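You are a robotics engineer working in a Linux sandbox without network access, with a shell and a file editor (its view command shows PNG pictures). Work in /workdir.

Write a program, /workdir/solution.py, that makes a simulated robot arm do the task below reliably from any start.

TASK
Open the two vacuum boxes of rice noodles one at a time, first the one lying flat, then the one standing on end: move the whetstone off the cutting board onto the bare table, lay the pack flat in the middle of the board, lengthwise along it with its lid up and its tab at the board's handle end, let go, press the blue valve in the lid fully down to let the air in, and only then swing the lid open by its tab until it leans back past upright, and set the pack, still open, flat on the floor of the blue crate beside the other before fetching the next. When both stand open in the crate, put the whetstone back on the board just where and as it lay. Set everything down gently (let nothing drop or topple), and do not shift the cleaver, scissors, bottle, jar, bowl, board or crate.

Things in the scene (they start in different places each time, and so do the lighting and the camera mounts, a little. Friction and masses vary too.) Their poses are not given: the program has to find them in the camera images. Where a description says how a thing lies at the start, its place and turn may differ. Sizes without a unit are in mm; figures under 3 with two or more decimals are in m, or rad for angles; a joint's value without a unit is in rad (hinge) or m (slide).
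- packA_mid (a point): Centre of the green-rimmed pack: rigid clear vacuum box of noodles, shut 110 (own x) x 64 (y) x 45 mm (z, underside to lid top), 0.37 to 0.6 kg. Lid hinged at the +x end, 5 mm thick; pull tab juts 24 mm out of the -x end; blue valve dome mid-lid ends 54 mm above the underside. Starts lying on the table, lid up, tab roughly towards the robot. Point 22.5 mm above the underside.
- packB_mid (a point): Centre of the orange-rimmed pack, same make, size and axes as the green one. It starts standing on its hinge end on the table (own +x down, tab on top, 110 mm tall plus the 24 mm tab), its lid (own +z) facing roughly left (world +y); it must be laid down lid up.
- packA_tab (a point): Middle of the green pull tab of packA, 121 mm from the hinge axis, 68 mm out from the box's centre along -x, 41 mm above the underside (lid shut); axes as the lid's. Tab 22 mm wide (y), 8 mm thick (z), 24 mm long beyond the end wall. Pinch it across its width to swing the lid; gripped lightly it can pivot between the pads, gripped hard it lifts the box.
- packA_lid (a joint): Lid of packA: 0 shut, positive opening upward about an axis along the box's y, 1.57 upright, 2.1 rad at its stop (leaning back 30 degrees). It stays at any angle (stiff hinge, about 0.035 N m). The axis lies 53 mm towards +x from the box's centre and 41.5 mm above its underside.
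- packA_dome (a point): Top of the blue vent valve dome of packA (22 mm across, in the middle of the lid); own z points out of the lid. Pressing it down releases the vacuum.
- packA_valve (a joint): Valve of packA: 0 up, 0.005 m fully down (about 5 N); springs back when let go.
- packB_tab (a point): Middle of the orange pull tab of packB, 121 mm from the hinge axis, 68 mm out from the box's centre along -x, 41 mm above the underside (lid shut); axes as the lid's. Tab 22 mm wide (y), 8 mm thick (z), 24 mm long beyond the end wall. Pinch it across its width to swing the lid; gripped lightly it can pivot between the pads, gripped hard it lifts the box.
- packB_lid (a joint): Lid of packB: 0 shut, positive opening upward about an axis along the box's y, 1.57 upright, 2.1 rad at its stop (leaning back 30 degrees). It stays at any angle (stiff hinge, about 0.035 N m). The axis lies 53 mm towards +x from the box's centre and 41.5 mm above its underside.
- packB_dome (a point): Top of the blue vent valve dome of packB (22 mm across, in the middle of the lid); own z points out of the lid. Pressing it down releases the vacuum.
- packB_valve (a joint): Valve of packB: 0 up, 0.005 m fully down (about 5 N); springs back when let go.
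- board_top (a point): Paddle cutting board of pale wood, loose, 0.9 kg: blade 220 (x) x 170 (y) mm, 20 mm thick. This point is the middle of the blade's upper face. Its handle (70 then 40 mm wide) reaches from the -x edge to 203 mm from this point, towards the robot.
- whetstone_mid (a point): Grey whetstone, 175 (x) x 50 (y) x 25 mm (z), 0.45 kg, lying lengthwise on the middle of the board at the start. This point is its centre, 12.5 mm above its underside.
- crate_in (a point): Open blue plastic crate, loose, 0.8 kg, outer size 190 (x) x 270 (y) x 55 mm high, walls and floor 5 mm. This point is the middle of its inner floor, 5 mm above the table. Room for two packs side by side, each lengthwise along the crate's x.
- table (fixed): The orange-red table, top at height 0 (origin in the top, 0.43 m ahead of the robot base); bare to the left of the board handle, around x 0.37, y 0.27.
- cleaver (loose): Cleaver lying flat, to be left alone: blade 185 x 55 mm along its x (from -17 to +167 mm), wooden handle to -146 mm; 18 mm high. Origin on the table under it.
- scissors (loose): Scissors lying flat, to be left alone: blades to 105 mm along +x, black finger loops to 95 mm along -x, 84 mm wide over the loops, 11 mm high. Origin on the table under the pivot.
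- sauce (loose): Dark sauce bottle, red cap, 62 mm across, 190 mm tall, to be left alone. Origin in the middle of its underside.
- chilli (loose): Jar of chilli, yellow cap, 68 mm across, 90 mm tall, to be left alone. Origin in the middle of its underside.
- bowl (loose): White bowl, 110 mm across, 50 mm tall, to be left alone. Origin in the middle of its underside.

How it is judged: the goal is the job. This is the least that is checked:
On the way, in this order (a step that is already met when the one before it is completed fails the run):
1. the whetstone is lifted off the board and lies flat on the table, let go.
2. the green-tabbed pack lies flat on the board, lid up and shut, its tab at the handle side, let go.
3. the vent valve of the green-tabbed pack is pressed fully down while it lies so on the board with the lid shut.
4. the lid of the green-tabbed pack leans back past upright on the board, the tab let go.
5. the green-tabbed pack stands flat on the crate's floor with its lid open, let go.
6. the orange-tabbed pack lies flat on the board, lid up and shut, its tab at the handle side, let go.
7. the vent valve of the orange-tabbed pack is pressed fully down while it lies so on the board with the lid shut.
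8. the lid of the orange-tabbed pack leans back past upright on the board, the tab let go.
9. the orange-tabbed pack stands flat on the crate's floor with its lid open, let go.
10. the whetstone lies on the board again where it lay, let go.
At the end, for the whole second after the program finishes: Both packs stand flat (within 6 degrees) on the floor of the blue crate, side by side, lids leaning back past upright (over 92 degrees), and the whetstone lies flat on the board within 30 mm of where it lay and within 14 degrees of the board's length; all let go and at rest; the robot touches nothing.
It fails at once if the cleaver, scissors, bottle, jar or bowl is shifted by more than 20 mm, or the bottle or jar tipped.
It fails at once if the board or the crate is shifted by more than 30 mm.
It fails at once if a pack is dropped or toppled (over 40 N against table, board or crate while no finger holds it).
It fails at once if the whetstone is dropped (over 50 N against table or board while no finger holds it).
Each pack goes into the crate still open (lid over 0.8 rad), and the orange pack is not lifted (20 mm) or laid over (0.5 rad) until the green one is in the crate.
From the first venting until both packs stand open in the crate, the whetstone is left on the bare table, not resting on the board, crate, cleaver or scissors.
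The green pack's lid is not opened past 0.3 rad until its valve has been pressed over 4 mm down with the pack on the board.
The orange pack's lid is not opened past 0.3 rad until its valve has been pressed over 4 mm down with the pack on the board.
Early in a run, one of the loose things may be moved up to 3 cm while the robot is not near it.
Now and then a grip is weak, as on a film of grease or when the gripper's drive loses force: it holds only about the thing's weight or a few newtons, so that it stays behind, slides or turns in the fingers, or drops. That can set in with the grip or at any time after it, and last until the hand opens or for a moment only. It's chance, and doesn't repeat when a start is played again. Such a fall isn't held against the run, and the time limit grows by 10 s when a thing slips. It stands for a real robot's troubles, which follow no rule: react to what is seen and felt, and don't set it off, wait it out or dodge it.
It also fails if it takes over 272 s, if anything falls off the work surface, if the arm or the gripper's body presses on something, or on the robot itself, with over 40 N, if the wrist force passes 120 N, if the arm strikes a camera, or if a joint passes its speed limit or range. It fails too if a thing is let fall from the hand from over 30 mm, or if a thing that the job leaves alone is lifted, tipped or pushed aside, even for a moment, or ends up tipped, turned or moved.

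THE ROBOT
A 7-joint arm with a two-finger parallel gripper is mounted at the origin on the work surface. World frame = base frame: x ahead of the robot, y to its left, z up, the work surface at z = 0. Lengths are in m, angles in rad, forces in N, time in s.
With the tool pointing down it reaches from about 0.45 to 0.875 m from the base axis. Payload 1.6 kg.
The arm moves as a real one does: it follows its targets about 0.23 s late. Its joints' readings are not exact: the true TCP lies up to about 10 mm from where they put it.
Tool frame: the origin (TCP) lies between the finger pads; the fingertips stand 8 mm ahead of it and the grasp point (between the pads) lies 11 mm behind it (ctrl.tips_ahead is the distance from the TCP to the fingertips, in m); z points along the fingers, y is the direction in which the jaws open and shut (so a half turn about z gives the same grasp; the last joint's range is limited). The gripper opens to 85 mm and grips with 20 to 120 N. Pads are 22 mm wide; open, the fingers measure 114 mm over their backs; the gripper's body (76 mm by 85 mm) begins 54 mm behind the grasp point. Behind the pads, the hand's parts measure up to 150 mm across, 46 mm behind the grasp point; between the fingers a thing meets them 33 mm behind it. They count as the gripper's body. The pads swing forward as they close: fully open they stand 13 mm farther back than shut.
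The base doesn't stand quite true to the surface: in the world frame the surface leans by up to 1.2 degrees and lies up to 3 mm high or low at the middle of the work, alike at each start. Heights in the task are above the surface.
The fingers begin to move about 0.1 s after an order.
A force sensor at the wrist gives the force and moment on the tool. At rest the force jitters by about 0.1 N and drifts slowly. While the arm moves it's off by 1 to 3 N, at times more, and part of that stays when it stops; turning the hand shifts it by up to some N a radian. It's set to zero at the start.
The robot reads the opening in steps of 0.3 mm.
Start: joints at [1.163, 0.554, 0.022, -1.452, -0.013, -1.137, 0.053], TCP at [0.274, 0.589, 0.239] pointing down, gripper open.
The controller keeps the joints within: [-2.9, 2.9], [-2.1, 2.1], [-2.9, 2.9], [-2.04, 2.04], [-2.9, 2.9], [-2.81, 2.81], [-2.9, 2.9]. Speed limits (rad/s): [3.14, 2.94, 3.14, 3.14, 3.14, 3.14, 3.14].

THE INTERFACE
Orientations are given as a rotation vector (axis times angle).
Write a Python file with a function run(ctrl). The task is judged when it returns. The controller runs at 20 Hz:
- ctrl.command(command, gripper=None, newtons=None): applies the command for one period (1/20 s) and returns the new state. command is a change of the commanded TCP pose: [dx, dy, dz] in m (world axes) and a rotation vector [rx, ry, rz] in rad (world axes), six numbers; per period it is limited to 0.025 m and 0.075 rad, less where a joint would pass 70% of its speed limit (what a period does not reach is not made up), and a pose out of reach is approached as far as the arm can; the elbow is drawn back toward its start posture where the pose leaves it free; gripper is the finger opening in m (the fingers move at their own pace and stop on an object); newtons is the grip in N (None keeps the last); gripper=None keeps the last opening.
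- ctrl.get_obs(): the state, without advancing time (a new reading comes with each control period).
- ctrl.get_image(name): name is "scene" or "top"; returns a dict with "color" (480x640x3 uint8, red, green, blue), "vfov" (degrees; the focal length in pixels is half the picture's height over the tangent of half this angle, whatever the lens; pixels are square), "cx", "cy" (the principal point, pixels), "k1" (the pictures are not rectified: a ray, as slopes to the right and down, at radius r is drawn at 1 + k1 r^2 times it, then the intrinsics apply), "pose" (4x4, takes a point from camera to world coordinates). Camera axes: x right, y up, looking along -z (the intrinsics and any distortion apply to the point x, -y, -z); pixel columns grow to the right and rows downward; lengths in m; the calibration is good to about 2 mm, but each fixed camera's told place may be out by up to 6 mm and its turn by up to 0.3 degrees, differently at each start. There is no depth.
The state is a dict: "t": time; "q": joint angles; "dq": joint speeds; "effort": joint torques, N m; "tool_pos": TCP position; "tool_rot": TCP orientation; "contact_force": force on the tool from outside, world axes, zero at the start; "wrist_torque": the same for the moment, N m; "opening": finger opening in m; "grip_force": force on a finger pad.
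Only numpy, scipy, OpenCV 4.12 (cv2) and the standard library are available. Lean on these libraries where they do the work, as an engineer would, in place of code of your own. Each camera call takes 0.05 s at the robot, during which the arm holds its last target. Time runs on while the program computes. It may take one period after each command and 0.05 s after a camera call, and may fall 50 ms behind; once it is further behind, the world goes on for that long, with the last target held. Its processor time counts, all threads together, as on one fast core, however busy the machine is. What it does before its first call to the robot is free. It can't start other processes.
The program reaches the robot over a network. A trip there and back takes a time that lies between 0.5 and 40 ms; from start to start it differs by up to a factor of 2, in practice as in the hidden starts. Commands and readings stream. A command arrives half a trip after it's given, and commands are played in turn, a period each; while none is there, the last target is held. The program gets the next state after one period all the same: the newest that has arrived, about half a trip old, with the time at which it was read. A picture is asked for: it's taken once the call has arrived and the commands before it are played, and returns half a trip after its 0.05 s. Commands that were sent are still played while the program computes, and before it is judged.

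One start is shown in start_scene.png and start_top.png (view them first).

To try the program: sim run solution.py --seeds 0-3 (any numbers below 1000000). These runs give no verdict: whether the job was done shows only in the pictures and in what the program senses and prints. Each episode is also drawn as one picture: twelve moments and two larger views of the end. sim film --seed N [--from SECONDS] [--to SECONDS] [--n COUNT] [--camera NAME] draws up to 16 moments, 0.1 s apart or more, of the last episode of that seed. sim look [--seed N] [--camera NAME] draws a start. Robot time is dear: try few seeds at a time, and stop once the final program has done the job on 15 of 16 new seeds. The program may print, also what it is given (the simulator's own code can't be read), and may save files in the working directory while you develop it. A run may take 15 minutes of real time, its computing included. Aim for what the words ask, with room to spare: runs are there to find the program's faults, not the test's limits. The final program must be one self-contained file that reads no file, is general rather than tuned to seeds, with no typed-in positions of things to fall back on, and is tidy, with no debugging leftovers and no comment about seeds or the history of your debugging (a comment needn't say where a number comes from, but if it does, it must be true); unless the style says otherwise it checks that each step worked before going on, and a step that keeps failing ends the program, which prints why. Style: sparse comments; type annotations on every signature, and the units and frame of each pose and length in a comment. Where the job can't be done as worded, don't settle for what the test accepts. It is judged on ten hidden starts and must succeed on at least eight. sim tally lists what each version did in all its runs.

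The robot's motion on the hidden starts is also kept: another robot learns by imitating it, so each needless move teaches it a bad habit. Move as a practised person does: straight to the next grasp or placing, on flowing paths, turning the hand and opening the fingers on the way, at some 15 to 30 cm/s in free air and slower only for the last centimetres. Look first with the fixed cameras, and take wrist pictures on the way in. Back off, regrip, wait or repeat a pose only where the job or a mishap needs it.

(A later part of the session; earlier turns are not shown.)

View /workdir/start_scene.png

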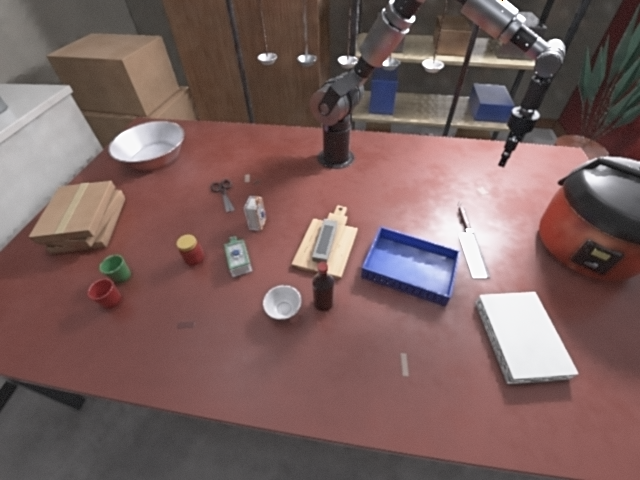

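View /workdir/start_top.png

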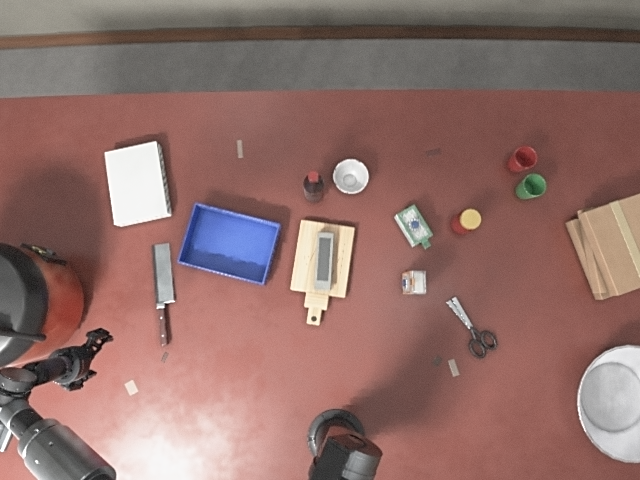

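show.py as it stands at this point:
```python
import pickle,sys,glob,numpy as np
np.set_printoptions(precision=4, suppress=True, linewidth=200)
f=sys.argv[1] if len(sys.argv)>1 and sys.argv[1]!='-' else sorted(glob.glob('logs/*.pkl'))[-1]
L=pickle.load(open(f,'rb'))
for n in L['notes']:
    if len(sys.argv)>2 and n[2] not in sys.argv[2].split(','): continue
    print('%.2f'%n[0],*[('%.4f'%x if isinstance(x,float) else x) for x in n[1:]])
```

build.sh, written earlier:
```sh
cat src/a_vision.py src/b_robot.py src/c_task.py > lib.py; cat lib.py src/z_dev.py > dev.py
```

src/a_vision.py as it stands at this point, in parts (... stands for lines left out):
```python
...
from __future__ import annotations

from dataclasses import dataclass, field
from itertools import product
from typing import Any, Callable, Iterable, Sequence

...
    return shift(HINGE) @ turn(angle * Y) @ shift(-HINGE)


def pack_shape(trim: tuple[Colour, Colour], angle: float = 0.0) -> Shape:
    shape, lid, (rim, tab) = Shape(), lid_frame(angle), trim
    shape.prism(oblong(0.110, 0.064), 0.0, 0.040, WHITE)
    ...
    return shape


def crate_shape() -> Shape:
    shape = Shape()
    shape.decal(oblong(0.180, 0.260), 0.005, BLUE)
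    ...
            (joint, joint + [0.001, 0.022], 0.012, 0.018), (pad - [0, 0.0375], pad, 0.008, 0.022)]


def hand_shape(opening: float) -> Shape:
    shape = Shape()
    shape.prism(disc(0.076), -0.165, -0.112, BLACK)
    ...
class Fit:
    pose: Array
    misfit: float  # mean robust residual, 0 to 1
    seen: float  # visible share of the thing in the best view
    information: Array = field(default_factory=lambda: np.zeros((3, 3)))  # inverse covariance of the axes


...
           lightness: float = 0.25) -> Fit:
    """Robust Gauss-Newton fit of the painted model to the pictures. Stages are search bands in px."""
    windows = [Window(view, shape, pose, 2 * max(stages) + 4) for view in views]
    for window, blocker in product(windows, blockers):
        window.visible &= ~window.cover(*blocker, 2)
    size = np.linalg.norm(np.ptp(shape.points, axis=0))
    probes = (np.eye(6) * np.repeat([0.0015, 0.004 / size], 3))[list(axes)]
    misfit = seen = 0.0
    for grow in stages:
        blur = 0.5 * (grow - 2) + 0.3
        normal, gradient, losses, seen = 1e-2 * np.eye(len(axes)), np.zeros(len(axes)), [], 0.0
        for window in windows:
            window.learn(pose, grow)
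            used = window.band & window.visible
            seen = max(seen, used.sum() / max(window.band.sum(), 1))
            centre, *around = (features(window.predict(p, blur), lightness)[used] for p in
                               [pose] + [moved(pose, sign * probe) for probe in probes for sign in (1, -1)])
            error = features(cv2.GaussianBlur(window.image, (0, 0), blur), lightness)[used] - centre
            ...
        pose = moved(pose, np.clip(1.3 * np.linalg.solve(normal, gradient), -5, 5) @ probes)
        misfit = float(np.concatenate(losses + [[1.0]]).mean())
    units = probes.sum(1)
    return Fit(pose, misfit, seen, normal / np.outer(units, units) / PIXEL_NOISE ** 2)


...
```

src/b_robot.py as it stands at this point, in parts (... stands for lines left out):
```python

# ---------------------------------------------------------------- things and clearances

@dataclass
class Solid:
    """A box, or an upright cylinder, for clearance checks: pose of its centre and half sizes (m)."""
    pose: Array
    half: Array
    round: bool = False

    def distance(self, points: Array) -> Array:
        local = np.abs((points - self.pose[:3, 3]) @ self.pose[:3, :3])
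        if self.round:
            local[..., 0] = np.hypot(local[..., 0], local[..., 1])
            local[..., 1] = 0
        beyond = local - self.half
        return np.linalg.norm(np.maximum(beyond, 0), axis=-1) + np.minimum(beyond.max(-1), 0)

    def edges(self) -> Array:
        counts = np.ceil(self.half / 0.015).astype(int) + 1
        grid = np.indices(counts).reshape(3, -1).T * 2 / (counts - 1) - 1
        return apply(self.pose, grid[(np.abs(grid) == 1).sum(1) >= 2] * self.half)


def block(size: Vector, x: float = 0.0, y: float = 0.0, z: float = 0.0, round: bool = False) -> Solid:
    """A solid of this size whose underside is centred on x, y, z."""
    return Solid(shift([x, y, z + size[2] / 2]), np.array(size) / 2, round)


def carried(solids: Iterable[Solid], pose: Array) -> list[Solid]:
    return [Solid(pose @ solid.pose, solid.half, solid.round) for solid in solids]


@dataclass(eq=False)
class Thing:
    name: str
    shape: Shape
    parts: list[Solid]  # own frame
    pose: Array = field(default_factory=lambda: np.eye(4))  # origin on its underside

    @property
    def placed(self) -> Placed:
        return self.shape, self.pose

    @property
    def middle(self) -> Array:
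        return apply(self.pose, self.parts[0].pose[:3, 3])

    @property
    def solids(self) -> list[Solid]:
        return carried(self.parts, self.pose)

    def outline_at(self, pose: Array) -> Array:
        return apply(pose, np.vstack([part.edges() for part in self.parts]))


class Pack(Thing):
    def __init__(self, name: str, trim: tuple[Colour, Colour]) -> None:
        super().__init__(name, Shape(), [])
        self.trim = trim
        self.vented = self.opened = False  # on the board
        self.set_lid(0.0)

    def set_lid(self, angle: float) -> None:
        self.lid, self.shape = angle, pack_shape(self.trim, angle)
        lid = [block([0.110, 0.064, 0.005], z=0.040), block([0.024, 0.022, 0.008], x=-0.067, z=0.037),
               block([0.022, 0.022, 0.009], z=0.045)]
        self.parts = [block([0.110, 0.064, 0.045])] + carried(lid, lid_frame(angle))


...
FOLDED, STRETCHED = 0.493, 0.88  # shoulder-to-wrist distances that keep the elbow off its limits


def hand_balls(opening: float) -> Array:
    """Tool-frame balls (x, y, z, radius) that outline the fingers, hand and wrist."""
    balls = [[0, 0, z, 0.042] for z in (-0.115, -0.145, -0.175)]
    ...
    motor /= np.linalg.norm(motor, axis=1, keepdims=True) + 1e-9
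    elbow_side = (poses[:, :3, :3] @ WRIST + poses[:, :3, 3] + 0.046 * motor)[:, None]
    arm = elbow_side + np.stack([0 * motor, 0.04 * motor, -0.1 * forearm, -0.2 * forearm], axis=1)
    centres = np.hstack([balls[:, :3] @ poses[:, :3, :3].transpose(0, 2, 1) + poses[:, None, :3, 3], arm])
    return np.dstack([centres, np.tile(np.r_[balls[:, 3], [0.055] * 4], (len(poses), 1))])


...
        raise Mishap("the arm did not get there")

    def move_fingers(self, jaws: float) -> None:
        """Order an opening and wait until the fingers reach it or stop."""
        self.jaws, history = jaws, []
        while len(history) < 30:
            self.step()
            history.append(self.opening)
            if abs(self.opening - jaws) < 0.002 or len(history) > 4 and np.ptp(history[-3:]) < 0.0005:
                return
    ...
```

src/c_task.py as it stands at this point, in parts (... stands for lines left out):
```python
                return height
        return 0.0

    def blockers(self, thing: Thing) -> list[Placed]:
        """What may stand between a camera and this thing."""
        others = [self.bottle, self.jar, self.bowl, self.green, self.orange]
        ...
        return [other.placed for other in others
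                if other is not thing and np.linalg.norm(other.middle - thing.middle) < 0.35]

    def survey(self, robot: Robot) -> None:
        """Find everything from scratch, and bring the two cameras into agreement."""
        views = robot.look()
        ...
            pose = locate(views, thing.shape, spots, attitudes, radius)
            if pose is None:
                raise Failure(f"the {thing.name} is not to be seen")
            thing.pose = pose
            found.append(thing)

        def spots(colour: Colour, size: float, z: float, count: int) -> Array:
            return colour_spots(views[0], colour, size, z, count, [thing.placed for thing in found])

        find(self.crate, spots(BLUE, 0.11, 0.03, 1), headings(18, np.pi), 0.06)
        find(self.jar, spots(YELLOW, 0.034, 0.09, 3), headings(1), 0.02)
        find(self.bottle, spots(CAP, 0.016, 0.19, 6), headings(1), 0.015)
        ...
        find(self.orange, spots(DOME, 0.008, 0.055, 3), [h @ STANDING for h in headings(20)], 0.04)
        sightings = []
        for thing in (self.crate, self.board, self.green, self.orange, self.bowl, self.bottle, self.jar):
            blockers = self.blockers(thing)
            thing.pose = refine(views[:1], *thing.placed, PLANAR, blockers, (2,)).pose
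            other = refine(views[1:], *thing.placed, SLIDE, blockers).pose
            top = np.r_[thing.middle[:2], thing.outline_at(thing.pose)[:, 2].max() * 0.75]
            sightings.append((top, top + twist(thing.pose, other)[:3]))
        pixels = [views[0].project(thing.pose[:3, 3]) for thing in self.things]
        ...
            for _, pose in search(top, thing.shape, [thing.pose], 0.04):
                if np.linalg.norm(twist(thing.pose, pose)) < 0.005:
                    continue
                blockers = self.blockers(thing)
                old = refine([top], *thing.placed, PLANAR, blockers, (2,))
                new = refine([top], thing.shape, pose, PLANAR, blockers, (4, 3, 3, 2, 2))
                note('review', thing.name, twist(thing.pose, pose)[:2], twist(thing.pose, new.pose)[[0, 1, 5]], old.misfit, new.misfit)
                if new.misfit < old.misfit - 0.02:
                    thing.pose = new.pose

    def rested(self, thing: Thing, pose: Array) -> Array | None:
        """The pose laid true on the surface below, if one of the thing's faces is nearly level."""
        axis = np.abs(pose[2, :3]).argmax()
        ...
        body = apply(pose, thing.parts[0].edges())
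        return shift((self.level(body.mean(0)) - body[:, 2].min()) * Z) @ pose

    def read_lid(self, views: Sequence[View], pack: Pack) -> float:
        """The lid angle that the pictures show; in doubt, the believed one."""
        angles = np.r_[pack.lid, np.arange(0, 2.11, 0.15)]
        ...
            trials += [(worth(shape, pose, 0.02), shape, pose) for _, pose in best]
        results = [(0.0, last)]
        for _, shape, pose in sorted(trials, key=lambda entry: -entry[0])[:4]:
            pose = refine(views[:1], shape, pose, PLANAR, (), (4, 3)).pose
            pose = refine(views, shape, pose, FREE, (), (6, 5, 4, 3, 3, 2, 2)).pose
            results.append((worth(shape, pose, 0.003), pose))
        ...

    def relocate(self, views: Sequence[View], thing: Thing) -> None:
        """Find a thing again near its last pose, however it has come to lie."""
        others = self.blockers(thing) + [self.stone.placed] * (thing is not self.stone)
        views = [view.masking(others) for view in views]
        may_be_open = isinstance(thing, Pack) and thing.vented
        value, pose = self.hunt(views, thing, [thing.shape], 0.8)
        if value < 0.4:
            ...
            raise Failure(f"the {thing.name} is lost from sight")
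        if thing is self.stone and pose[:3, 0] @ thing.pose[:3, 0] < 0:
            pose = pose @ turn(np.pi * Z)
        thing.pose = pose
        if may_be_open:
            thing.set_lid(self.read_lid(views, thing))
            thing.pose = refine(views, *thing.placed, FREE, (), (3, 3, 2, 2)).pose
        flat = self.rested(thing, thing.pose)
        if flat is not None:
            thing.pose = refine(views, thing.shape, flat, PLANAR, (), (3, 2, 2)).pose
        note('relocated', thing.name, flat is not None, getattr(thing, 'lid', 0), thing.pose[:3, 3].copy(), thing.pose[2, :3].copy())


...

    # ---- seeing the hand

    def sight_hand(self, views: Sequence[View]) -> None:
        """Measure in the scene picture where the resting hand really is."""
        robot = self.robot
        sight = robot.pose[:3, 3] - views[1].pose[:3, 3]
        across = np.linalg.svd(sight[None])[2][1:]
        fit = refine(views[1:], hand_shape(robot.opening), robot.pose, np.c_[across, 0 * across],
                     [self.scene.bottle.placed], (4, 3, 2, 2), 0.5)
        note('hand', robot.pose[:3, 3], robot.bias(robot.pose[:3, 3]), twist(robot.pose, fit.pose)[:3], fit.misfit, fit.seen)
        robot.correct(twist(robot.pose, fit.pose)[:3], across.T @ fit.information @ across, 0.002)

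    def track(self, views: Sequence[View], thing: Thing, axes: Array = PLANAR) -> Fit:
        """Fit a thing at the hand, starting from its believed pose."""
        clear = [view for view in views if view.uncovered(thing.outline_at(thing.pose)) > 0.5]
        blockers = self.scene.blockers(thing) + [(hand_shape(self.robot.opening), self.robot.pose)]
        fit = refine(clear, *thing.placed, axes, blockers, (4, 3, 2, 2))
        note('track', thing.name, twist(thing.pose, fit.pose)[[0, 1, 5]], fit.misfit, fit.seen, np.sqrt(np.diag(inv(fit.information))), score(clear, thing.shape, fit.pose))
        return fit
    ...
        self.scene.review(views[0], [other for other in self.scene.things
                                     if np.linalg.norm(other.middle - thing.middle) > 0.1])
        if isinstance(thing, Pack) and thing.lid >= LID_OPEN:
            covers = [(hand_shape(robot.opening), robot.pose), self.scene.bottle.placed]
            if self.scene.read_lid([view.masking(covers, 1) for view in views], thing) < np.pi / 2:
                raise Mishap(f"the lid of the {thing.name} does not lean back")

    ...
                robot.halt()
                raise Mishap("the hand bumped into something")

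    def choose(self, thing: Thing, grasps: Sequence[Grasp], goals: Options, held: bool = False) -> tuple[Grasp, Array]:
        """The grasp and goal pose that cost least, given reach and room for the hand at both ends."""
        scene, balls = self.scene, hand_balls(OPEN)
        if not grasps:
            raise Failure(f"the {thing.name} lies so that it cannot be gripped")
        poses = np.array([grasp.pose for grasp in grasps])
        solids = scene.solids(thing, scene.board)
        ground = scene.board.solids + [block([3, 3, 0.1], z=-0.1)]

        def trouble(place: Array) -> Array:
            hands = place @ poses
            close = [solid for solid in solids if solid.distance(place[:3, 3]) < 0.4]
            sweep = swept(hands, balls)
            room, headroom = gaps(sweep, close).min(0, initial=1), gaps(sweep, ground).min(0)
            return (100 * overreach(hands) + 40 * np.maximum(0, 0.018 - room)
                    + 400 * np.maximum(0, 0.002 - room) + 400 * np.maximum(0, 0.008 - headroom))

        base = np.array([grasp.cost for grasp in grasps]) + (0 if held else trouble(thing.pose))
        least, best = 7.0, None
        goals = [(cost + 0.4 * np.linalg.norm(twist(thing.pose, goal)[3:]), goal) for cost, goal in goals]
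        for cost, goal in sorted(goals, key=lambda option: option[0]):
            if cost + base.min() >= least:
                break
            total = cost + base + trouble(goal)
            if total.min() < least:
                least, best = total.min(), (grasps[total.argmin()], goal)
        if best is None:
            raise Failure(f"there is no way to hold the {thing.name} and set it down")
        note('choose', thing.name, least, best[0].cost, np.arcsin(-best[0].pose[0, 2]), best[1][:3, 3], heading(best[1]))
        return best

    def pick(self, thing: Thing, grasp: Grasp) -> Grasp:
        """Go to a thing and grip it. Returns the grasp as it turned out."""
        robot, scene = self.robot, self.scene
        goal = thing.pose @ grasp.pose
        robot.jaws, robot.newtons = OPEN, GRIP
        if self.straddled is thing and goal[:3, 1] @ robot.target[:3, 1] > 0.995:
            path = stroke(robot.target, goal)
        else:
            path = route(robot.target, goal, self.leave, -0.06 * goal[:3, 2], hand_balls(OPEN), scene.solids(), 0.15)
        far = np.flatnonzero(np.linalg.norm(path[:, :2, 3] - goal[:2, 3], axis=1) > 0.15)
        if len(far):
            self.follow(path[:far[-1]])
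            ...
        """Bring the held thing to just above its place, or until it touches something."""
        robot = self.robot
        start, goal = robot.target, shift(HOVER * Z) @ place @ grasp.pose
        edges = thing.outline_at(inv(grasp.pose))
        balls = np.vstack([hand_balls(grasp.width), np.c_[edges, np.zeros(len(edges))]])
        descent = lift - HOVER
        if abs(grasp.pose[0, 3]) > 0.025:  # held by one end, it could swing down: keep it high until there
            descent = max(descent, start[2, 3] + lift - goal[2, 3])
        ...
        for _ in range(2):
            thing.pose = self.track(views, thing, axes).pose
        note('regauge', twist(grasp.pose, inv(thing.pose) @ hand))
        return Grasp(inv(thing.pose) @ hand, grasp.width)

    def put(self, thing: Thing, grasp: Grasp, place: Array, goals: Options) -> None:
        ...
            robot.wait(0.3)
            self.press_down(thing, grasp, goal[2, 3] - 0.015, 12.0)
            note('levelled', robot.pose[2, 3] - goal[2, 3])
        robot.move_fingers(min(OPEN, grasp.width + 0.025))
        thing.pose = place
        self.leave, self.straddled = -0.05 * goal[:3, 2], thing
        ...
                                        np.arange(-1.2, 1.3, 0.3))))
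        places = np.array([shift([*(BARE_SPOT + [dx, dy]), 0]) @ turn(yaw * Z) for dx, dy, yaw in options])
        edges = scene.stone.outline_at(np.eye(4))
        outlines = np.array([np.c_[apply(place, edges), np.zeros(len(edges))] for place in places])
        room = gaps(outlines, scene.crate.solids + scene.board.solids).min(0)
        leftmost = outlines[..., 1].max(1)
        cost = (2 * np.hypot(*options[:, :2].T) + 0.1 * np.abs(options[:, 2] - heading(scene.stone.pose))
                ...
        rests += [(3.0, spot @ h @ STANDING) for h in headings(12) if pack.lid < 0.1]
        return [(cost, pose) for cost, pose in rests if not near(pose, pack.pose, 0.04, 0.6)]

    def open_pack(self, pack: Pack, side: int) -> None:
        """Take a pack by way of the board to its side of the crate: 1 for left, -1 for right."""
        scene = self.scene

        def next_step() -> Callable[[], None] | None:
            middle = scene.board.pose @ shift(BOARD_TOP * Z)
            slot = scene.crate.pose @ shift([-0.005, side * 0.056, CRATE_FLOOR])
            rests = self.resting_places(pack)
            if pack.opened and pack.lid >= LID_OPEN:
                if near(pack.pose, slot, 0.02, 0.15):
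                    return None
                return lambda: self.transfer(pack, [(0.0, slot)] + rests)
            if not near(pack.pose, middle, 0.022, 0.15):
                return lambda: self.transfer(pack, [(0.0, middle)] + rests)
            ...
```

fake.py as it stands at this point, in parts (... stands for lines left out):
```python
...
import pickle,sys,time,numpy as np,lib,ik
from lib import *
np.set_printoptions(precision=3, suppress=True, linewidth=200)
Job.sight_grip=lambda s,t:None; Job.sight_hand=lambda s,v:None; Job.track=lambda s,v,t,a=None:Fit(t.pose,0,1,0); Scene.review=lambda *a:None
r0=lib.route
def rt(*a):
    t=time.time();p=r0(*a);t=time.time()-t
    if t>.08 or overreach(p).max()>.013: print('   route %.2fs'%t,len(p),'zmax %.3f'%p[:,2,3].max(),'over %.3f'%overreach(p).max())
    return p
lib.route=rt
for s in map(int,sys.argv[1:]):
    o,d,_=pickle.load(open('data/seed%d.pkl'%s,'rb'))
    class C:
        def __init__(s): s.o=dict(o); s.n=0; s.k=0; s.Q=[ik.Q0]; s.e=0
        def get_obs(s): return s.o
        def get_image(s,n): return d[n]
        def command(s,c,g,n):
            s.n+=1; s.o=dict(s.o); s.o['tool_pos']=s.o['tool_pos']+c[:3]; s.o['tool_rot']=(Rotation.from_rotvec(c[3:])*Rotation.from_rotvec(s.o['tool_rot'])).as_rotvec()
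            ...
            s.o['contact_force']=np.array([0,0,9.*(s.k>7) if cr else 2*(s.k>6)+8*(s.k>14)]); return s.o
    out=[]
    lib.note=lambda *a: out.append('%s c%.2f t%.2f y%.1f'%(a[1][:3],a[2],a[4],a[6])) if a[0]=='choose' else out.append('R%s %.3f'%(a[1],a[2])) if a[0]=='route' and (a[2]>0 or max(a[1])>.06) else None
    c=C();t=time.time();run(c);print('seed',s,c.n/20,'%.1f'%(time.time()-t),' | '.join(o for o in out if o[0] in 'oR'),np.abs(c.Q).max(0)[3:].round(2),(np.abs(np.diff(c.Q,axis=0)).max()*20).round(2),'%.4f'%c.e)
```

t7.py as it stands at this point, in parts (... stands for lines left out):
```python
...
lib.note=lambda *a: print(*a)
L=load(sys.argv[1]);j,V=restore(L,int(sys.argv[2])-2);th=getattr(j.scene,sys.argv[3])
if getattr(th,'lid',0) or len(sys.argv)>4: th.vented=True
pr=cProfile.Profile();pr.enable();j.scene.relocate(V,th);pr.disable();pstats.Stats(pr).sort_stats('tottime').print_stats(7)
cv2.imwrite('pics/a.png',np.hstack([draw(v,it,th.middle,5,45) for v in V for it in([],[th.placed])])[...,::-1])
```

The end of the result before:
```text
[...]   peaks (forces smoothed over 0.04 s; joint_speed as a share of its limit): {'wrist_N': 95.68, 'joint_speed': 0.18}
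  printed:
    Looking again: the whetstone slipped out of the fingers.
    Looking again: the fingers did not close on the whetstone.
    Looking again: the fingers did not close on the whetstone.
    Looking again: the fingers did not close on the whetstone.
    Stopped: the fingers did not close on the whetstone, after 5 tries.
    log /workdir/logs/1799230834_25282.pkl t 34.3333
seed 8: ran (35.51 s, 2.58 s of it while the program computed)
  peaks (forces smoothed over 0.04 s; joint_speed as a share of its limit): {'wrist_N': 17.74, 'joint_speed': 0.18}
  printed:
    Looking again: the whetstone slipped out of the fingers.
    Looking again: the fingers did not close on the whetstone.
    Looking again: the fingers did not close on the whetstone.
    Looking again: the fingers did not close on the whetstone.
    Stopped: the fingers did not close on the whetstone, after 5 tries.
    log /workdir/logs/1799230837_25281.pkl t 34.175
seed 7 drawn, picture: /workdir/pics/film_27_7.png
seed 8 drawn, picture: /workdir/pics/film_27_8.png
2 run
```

```bash
cd /workdir; python3 show.py logs/*_25282.pkl inject,hunt,relocated,mishap,choose; python3 show.py logs/*_25281.pkl inject,hunt,relocated,mishap,choose; OMP_NUM_THREADS=1 python3 t7.py logs/*_25282.pkl 9 stone | head -3; cp pics/a.png pics/b.png;  OMP_NUM_THREADS=1 python3 t7.py logs/*_25281.pkl 9 stone | head -3
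```

View /workdir/pics/b.png

View /workdir/pics/a.png

```text
0.00 2 choose whetstone 0.2071 0.1440 0.2400 [0.37 0.25 0.  ] -0.3000
6.85 5 inject wP [0.35, 0.003, 6] [0.4445 0.0756 0.0938]
7.50 5 mishap the whetstone slipped out of the fingers
10.71 9 hunt whetstone [0.   1.56 1.56 1.58 1.54] [1.   1.   1.   1.   0.99]
10.71 9 relocated whetstone True 0 [0.4129 0.1257 0.    ] [ 0.0001 -0.      1.    ]
10.71 9 choose whetstone 3.3940 0.1920 0.3200 [0.35 0.27 0.  ] -0.3000
14.16 10 mishap the fingers did not close on the whetstone
17.22 14 hunt whetstone [0.   1.56 1.49 1.56 1.59] [1.   1.   0.97 0.99 1.  ]
17.22 14 relocated whetstone True 0 [0.4126 0.1237 0.    ] [ 0.0001 -0.      1.    ]
17.22 14 choose whetstone 3.3905 0.1920 0.3200 [0.35 0.27 0.  ] -0.3000
21.45 15 mishap the fingers did not close on the whetstone
24.47 19 hunt whetstone [0.   1.57 1.5  1.59 1.57] [1.   1.   0.97 1.   0.99]
24.47 19 relocated whetstone True 0 [0.4126 0.1237 0.    ] [ 0.0001 -0.      1.    ]
24.47 19 choose whetstone 3.3921 0.1920 0.3200 [0.35 0.27 0.  ] -0.3000
27.89 20 mishap the fingers did not close on the whetstone
30.90 24 hunt whetstone [0.   1.57 1.47 1.59 1.56] [1.   1.   0.96 1.   0.99]
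30.90 24 relocated whetstone True 0 [0.4126 0.1237 0.    ] [ 0.0001 -0.      1.    ]
30.90 24 choose whetstone 3.3915 0.1920 0.3200 [0.35 0.27 0.  ] -0.3000
34.33 25 mishap the fingers did not close on the whetstone
0.00 2 choose whetstone 0.1069 0.0960 0.1600 [0.37 0.27 0.  ] 0.0000
6.68 5 inject wP [0.35, 0.003, 6] [0.4293 0.1196 0.1045]
7.33 5 mishap the whetstone slipped out of the fingers
10.55 9 hunt whetstone [0.   1.43 1.41 1.41 1.45] [1.   0.97 0.97 0.97 0.97]
10.55 9 relocated whetstone False 0 [0.4094 0.225  0.0239] [0.2097 0.1218 0.9702]
10.55 9 choose whetstone 0.4530 0.3520 0.3200 [0.37 0.27 0.  ] 0.0000
13.96 10 mishap the fingers did not close on the whetstone
17.18 14 hunt whetstone [0.   1.45 1.43 1.43 1.5 ] [0.97 0.97 0.97 0.97 0.97]
17.18 14 relocated whetstone False 0 [0.4083 0.2248 0.0229] [0.1988 0.109  0.974 ]
17.18 14 choose whetstone 0.4465 0.3520 0.3200 [0.37 0.27 0.  ] 0.0000
20.73 15 mishap the fingers did not close on the whetstone
23.94 19 hunt whetstone [0.   1.44 1.42 1.42 1.47] [0.97 0.97 0.97 0.97 0.97]
23.94 19 relocated whetstone False 0 [0.4093 0.225  0.024 ] [0.2017 0.1207 0.972 ]
23.94 19 choose whetstone 0.4498 0.3520 0.3200 [0.37 0.27 0.  ] 0.0000
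27.47 20 mishap the fingers did not close on the whetstone
30.68 24 hunt whetstone [0.   1.44 1.43 1.42 1.49] [0.97 0.97 0.97 0.97 0.97]
30.68 24 relocated whetstone False 0 [0.4084 0.2249 0.0228] [0.2005 0.1093 0.9736]
30.68 24 choose whetstone 0.4471 0.3520 0.3200 [0.37 0.27 0.  ] 0.0000
34.17 25 mishap the fingers did not close on the whetstone
hunt whetstone [0.   1.56 1.56 1.58 1.54] [1.   1.   1.   1.   0.99]
relocated whetstone True 0 [0.413 0.126 0.   ] [ 0. -0.  1.]
         90176 function calls (90160 primitive calls) in 0.534 seconds
hunt whetstone [0.   1.43 1.41 1.41 1.45] [1.   0.97 0.97 0.97 0.97]
relocated whetstone False 0 [0.409 0.225 0.024] [0.21  0.122 0.97 ]
         86171 function calls (86155 primitive calls) in 0.491 seconds
```

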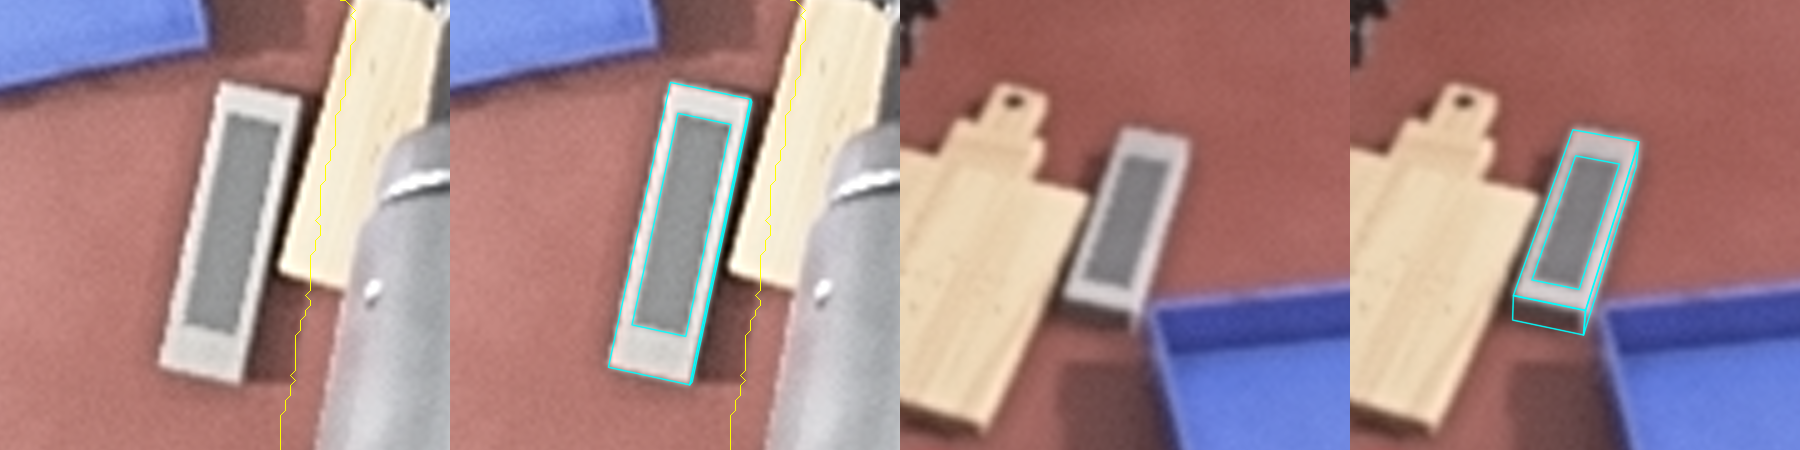

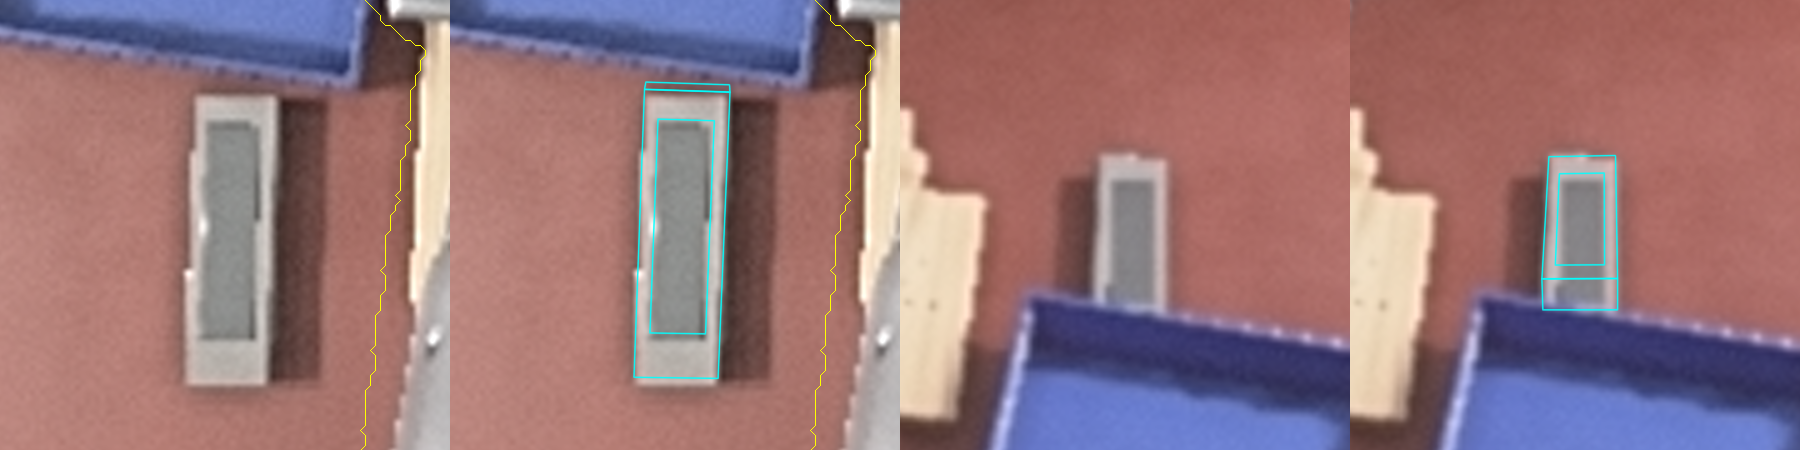

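```bash
cd /workdir; python3 - <<'E'
import re
s=open('src/a_vision.py').read()
s=s.replace("""           blockers: Iterable[Placed] = (), stages: Sequence[int] = (5, 4, 3, 2, 2),
           lightness: float = 0.25) -> Fit:""","""           stages: Sequence[int] = (5, 4, 3, 2, 2), lightness: float = 0.25) -> Fit:""")
s=s.replace("""    for window, blocker in product(windows, blockers):
        window.visible &= ~window.cover(*blocker, 2)
""","").replace("SLIDE, (), (4, 3, 2))","SLIDE, (4, 3, 2))")
s=s.replace("    seen: float  # visible share of the thing in the best view\n","").replace("    misfit = seen = 0.0","    misfit, normal = 1.0, np.eye(len(axes))").replace("normal, gradient, losses, seen = 1e-2 * np.eye(len(axes)), np.zeros(len(axes)), [], 0.0","normal, gradient, losses = 1e-2 * np.eye(len(axes)), np.zeros(len(axes)), []").replace("            seen = max(seen, used.sum() / max(window.band.sum(), 1))\n","").replace("Fit(pose, misfit, seen, ","Fit(pose, misfit, ")
s=s.replace("def crate_shape()","""def box_shape(length: float, width: float, height: float) -> Shape:
    shape = Shape()
    shape.prism(oblong(length, width), -height / 2, height / 2, BLUE)
    return shape


def crate_shape()""")
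s=s.replace("from itertools","from functools import lru_cache\nfrom itertools")
s=s.replace("def pack_shape(","@lru_cache\ndef pack_shape(").replace("def hand_shape(","@lru_cache\ndef hand_shape(").replace("def box_shape(","@lru_cache\ndef box_shape(")
open('src/a_vision.py','w').write(s)

s=open('src/b_robot.py').read()
s=s.replace("def hand_balls(","@lru_cache\ndef hand_balls(")
s=s.replace("""balls[:, :3] @ poses[:, :3, :3].transpose""","""balls[..., :3] @ poses[:, :3, :3].transpose""")
s=s.replace("""    return np.dstack([centres, np.tile(np.r_[balls[:, 3], [0.055] * 4], (len(poses), 1))])""","""    radii = np.broadcast_to(balls[..., 3], (len(poses), balls.shape[-2]))
    return np.dstack([centres, np.c_[radii, np.full((len(poses), 4), 0.055)]])""")
s=s.replace("""def gaps(""","""def dots(points: Array) -> Array:
    \"\"\"Points as balls of no size.\"\"\"
    return np.concatenate([points, np.zeros((*points.shape[:-1], 1))], axis=-1)


def gaps(""")
s=s.replace("""        \"\"\"Order an opening and wait until the fingers reach it or stop.\"\"\"
        self.jaws, history = jaws, []
        while len(history) < 30:
            self.step()
""","""        \"\"\"Order an opening and wait until the fingers reach it or stop; give way if they close onto something.\"\"\"
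        self.jaws, history = jaws, []
        while len(history) < 30:
            push = np.linalg.norm(self.force)
            pressed = push > 2 * BUMP and jaws < self.opening
            self.step(shift(0.002 * self.force / push) @ self.target if pressed else None)
""")
open('src/b_robot.py','w').write(s)

s=open('src/c_task.py').read()
a=s.index("    def blockers(");b=s.index("    def survey(")
s=s[:a]+'''    def unblocked(self, views: Sequence[View], thing: Thing, *also: Placed) -> list[View]:
        """The views with whatever may stand between the camera and this thing hidden."""
        others = [self.bottle, self.jar, self.bowl, self.green, self.orange, self.stone]
        covers = [other.placed for other in others
                  if other is not thing and np.linalg.norm(other.middle - thing.middle) < 0.35] + list(also)

        def walls_before(view: View) -> list[Placed]:
            walls = [wall for wall in self.crate.solids if thing is not self.crate and wall.distance(thing.middle) < 0.2]
            sides = [apply(inv(wall.pose), [view.pose[:3, 3], thing.middle])[:, wall.half.argmin()] for wall in walls]
            return [(box_shape(*2 * wall.half), wall.pose) for wall, side in zip(walls, sides) if side.prod() < 0]

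        return [view.masking(covers + walls_before(view)) for view in views]

'''+s[b:]
s=s.replace("""            blockers = self.blockers(thing)
            thing.pose = refine(views[:1], *thing.placed, PLANAR, blockers, (2,)).pose
            other = refine(views[1:], *thing.placed, SLIDE, blockers).pose
""","""            clear = self.unblocked(views, thing)
            thing.pose = refine(clear[:1], *thing.placed, PLANAR, (2,)).pose
            other = refine(clear[1:], *thing.placed, SLIDE).pose
""")
s=s.replace("""                blockers = self.blockers(thing)
                old = refine([top], *thing.placed, PLANAR, blockers, (2,))
                new = refine([top], thing.shape, pose, PLANAR, blockers, (4, 3, 3, 2, 2))
""","""                clear = self.unblocked([top], thing)
                old = refine(clear, *thing.placed, PLANAR, (2,))
                new = refine(clear, thing.shape, pose, PLANAR, (4, 3, 3, 2, 2))
""")
s=s.replace("PLANAR, (), ","PLANAR, ").replace("FREE, (), ","FREE, ")
a=s.index("    def rested(");b=s.index("    def read_lid(")
s=s[:a]+'''    def settled(self, views: Sequence[View], thing: Thing) -> Array:
        """A fitted pose made physical: level on the surface below, unless the thing leans on something."""
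        pose, solids = thing.pose, self.solids(thing)
        axis = np.abs(pose[2, :3]).argmax()
        up = pose[:3, axis] * np.sign(pose[2, axis])
        tip = np.cross(up, Z) / np.sinc(np.arccos(min(up[2], 1.0)) / np.pi)
        level = shift(thing.middle) @ turn(tip) @ shift(-thing.middle) @ pose
        level = shift((self.level(thing.middle) - apply(level, thing.parts[0].edges())[:, 2].min()) * Z) @ level
        level = refine(views, thing.shape, level).pose
        fits = gaps(dots(thing.outline_at(level)[None]), solids).min() > -0.004
        note('settled', up[2], fits, score(views, thing.shape, level), score(views, *thing.placed))
        if fits and score(views, thing.shape, level) > (0.5 if up[2] > 0.95 else 0.8) * score(views, *thing.placed):
            return level
        return shift(max(0.0, -thing.outline_at(pose)[:, 2].min()) * Z) @ pose

'''+s[b:]
s=s.replace("""        others = self.blockers(thing) + [self.stone.placed] * (thing is not self.stone)
        views = [view.masking(others) for view in views]
        may_be_open""","""        pictures, views = views, self.unblocked(views, thing)
        may_be_open""")
a=s.index("        thing.pose = pose\n        if may_be_open");b=s.index("        note('relocated'")
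s=s[:a]+'''        thing.pose = pose
        views = self.unblocked(pictures, thing)
        if may_be_open:
            thing.set_lid(self.read_lid(views, thing))
        thing.pose = refine(views, *thing.placed, FREE, (4, 3, 3, 2, 2)).pose
        thing.pose = self.settled(views, thing)
'''+s[b:]
s=s.replace("thing.name, flat is not None, getattr","thing.name, getattr")
s=s.replace("""        fit = refine(views[1:], hand_shape(robot.opening), robot.pose, np.c_[across, 0 * across],
                     [self.scene.bottle.placed], (4, 3, 2, 2), 0.5)""","""        fit = refine([views[1].masking([self.scene.bottle.placed])], *self.hand, np.c_[across, 0 * across],
                     (4, 3, 2, 2), 0.5)""")
s=s.replace("    def sight_hand(","""    @property
    def hand(self) -> Placed:
        return hand_shape(round(self.robot.opening, 3)), self.robot.pose

    def sight_hand(""")
s=s.replace("""        blockers = self.scene.blockers(thing) + [(hand_shape(self.robot.opening), self.robot.pose)]
        fit = refine(clear, *thing.placed, axes, blockers, (4, 3, 2, 2))""","""        fit = refine(self.scene.unblocked(clear, thing, self.hand), *thing.placed, axes, (4, 3, 2, 2))""").replace(", fit.seen","")
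s=s.replace("""            covers = [(hand_shape(robot.opening), robot.pose), self.scene.bottle.placed]
""","""            covers = [self.hand, self.scene.bottle.placed]
""")
a=s.index("@dataclass\nclass Grasp");b=s.index("def near(")
s=s[:a]+'''@dataclass
class Grasp:
    pose: Array  # of the tool, in the thing's frame
    width: float
    opening: float = OPEN  # on the way in and out
    cost: float = 0.0


def top_grasps(width: float, heights: Sequence[float], offsets: Sequence[float]) -> list[Grasp]:
    """Grips from above, best at the first height and offset, upright and with the fingers wide open."""
    tilts = (0, 0.08, 0.16, 0.24, 0.32, 0.44, 0.56, -0.12, -0.24)
    return [Grasp(grasp_pose(x, z + 0.01 * abs(tilt), tilt, width), width, opening,
                  10 * abs(x) + 0.6 * abs(tilt) + 40 * (z - heights[0]) + 0.5 * (opening < OPEN))
            for z, x, tilt, opening in product(heights, offsets, tilts, (OPEN, width + 0.011))]


def grasps_for(thing: Thing) -> list[Grasp]:
    """Ways to hold a thing: from above if it lies flat or, for a pack that does not, by its tab end."""
    grasps = []
    if not isinstance(thing, Pack):
        grasps = top_grasps(0.050, (0.028,), (0, 0.02, -0.02, 0.04, -0.04, 0.06, -0.06, 0.075, -0.075))
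    elif thing.pose[2, 2] > 0.6:
        grasps = top_grasps(0.064, (0.032, 0.044), (0, 0.012, -0.012, 0.024, -0.024, -0.04))
    else:
        for tilt in np.arange(-1.55, -0.5, 0.075):
            cost = 0.5 * abs(tilt + 0.8)
            grasps.append(Grasp(grasp_pose(-0.036, 0.029, tilt, 0.064), 0.064, OPEN, cost))
            if thing.pose[2, 2] < -0.5:
                grasps.append(Grasp(grasp_pose(-0.036, 0.016, -np.pi - tilt, 0.064), 0.064, OPEN, cost))
            for side in (-1, 1) if abs(thing.pose[2, 1]) > 0.7 else ():
                edgewise = shift(0.0225 * Z) @ turn(side * np.pi / 2 * X)
                grasps.append(Grasp(edgewise @ grasp_pose(-0.038, 0.016, tilt, 0.045), 0.045, OPEN, cost))
    return grasps + [replace(grasp, pose=grasp.pose @ HALF_TURN, cost=grasp.cost + 0.6) for grasp in grasps]


'''+s[b:]
s=s.replace("TRIES = 5\n","TRIES = 5\nHALF_TURN = turn(np.pi * Z)\n")
a=s.index("    def choose(");b=s.index("    def pick(")
s=s[:a]+'''    def choose(self, thing: Thing, grasps: Sequence[Grasp], goals: Options, held: bool = False) -> tuple[Grasp, Array]:
        """The grasp and goal pose that cost least, given reach and room for the hand at both ends."""
        scene = self.scene
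        poses = np.array([grasp.pose for grasp in grasps])
        balls = np.array([np.vstack([hand_balls(grasp.opening), hand_balls(grasp.width)]) for grasp in grasps])
        solids = scene.solids(thing, scene.board)
        ground = scene.board.solids + [block([3, 3, 0.1], z=-0.1)]

        def with_trouble(cost: Array, place: Array, limit: float) -> Array:
            hands = place @ poses
            cost = cost + 100 * overreach(hands)
            hopeful = np.flatnonzero(cost < limit)
            if len(hopeful):
                sweep = swept(hands[hopeful], balls[hopeful])
                close = [solid for solid in solids if solid.distance(place[:3, 3]) < 0.35]
                room, headroom = gaps(sweep, close).min(0, initial=1), gaps(sweep, ground).min(0)
                cost[hopeful] += (50 * np.maximum(0, 0.018 - room) + 150 * np.maximum(0, 0.008 - headroom)
                                  + 2000 * np.maximum(0, 0.002 - np.minimum(room, headroom)))
            return cost

        goals = sorted(((cost + 0.4 * np.linalg.norm(twist(thing.pose, goal)[3:]), goal) for cost, goal in goals),
                       key=lambda option: option[0])
        for least in (0.5, 3.0, 8.0):
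            base, best = np.array([grasp.cost for grasp in grasps]), None
            if not held:
                base = with_trouble(base, thing.pose, least - goals[0][0])
            for cost, goal in goals:
                if cost + base.min() >= least:
                    break
                total = with_trouble(cost + base, goal, least)
                if total.min() < least:
                    least, best = total.min(), (grasps[total.argmin()], goal)
            if best:
                note('choose', thing.name, least, best[0].cost, np.arcsin(-best[0].pose[0, 2]), best[1][:3, 3], heading(best[1]), best[0].pose[:3, 3], best[0].opening)
                return best
        raise Failure(f"there is no way to hold the {thing.name} and set it down")

'''+s[b:]
s=s.replace("""        robot.jaws, robot.newtons = OPEN, GRIP
        if self.straddled""","""        robot.jaws, robot.newtons = grasp.opening, GRIP
        if self.straddled""").replace("""            path = route(robot.target, goal, self.leave, -0.06 * goal[:3, 2], hand_balls(OPEN), scene.solids(), 0.15)
""","""            path = route(robot.target, goal, self.leave, -0.06 * goal[:3, 2], hand_balls(grasp.opening),
                         scene.solids(), 0.15)
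""")
s=s.replace("""        edges = thing.outline_at(inv(grasp.pose))
        balls = np.vstack([hand_balls(grasp.width), np.c_[edges, np.zeros(len(edges))]])
""","""        balls = np.vstack([hand_balls(grasp.width), dots(thing.outline_at(inv(grasp.pose)))])
""")
s=s.replace("return Grasp(inv(thing.pose) @ hand, grasp.width)","return replace(grasp, pose=inv(thing.pose) @ hand)")
s=s.replace("robot.move_fingers(min(OPEN, grasp.width + 0.025))","robot.move_fingers(grasp.opening)")
s=s.replace("""        outlines = np.array([np.c_[apply(place, edges), np.zeros(len(edges))] for place in places])
""","""        outlines = dots(np.array([apply(place, edges) for place in places]))
""")
s=s.replace("    def open_pack(",'''    def crate_places(self, pack: Pack, side: int) -> Options:
        """Poses on the crate's floor, best on the given side: 1 for left, -1 for right."""
        crate = self.scene.crate
        offsets = side * (0.056 + 0.008 * np.arange(-17, 4))
        places = [crate.pose @ shift([-0.005, y, CRATE_FLOOR]) for y in offsets]
        room = gaps(dots(np.array([pack.outline_at(place) for place in places])), self.scene.solids(pack, crate)).min(0)
        return [(5 * abs(y - side * 0.056), place) for y, place, gap in zip(offsets, places, room)
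                if gap > 0.008 and abs(y) > 0.03]

    def stowed(self, pack: Pack) -> bool:
        """Whether a pack stands flat and lengthwise in the crate, with room left if the other is yet to come."""
        local = inv(self.scene.crate.pose) @ pack.pose
        across = apply(local, pack.parts[0].edges())[:, 1]
        room = 0.13 + max(across.min(), -across.max())
        return bool(local[2, 2] > 0.998 and abs(local[2, 3] - CRATE_FLOOR) < 0.002 and abs(heading(local)) < 0.3
                    and (room > 0.12 or pack is self.scene.orange))

    def open_pack(''')
s=s.replace("""            slot = scene.crate.pose @ shift([-0.005, side * 0.056, CRATE_FLOOR])
""","").replace("if near(pack.pose, slot, 0.02, 0.15):","if self.stowed(pack):").replace("[(0.0, slot)] + rests","self.crate_places(pack, side) + rests").replace("its side of the crate: 1 for left, -1 for right.","its side of the crate.")
open('src/c_task.py','w').write(s)
s=open('fake.py').read()
s=s.replace("Fit(t.pose,0,1,0)","Fit(t.pose,0,0)").replace("if o[0] in 'oR'","")
s=s.replace("lib.route=rt","""lib.route=rt
c0=Job.choose
def ch(*a,**k):
    t=time.time();r=c0(*a,**k);t=time.time()-t
    if t>.08: print('   choose %.2fs'%t,a[1].name)
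    return r
Job.choose=ch""")
open('fake.py','w').write(s)
s=open('t7.py').read()
s=s.replace("pstats.Stats(pr).sort_stats('tottime').print_stats(7)","print(pstats.Stats(pr).total_tt)")
s+="""
try: j.choose(th,grasps_for(th),j.parking_places() if th is j.scene.stone else [(0,j.scene.board.pose@shift(.02*Z))]+j.resting_places(th))
except Failure as e: print(e)
"""
open('t7.py','w').write(s)
E
sh build.sh; export OMP_NUM_THREADS=1; python3 t7.py logs/*_25282.pkl 9 stone;  python3 t7.py logs/*_25281.pkl 9 stone; python3 t7.py logs/*_15356.pkl 20 green; python3 fake.py 0 3 6 7
```

```text
hunt whetstone [0.   1.56 1.56 1.5  1.58] [1.   1.   1.   0.97 1.  ]
settled 0.9972795838575028 True 1.5620099902153015 1.5734055042266846
relocated whetstone 0 [0.413 0.126 0.   ] [0. 0. 1.]
0.5799589350000004
choose whetstone 0.7637263992666812 0.664 0.44 [0.35 0.27 0.  ] -0.29999999999999977 [-0.046 -0.     0.02 ] 0.085
hunt whetstone [0.   1.4  1.38 1.36 1.3 ] [1.   0.97 0.99 0.98 0.97]
settled 0.971448347340343 True 1.379127323627472 1.4028586149215698
relocated whetstone 0 [0.401 0.225 0.   ] [0. 0. 1.]
0.5607851810000009
choose whetstone 0.09724462916370903 0.096 0.16 [0.37 0.27 0.  ] 2.220446049250313e-16 [-0.002 -0.     0.016] 0.085
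hunt green pack [0.   0.58 0.58 0.48 0.41] [1.   1.   1.   0.97 0.94]
lid green pack 1.98 [0.61 0.39 0.38 0.36 0.32 0.27 0.23 0.2  0.2  0.22 0.33 0.42 0.44 0.48 0.58 0.45]
settled 0.9975413682380209 True 0.5655516237020493 0.5776875913143158
relocated green pack 1.98 [ 0.496 -0.001  0.02 ] [-0. -0.  1.]
1.3192672639999998
choose green pack 0.004491214705578325 0.0 -0.0 [ 0.492 -0.005  0.02 ] -0.18149148538464543 [ 0.    -0.     0.015] 0.085
   choose 0.09s orange pack
seed 0 50.8 2.1 whe c0.17 t0.16 y-0.3 | gre c0.01 t-0.00 y-0.4 | gre c0.14 t-0.00 y-0.2 | ora c1.80 t-0.50 y1.2 | ora c0.64 t-0.00 y-0.4 | ora c0.22 t-0.00 y-0.2 | whe c0.12 t0.16 y-0.4 [2.04 1.01 1.25 2.22] 1.91 0.0000
seed 3 53.7 2.3 whe c0.15 t0.16 y-0.3 | gre c0.13 t0.08 y-0.2 | gre c0.13 t0.08 y-0.1 | ora c1.70 t-0.88 y1.1 | ora c0.57 t0.08 y-0.2 | ora c0.21 t0.08 y-0.1 | whe c0.10 t0.16 y-0.3 [2.04 1.1  1.14 2.66] 1.74 0.0000
seed 6 51.65 2.2 whe c0.23 t0.16 y-0.3 | gre c0.21 t-0.00 y-0.2 | gre c0.11 t-0.00 y0.0 | ora c1.73 t-0.95 y1.2 | ora c0.56 t-0.00 y-0.2 | ora c0.20 t-0.00 y0.0 | whe c0.13 t0.16 y-0.2 [2.04 1.12 1.14 2.7 ] 1.55 0.0000
seed 7 52.7 2.2 whe c0.21 t0.24 y-0.3 | gre c0.14 t0.08 y-0.2 | gre c0.28 t0.08 y0.2 | ora c1.93 t-1.33 y1.5 | ora c0.73 t0.08 y-0.2 | ora c0.36 t0.08 y0.2 | whe c0.17 t0.24 y-0.3 [2.04 0.99 1.47 2.75] 1.11 0.0000
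```

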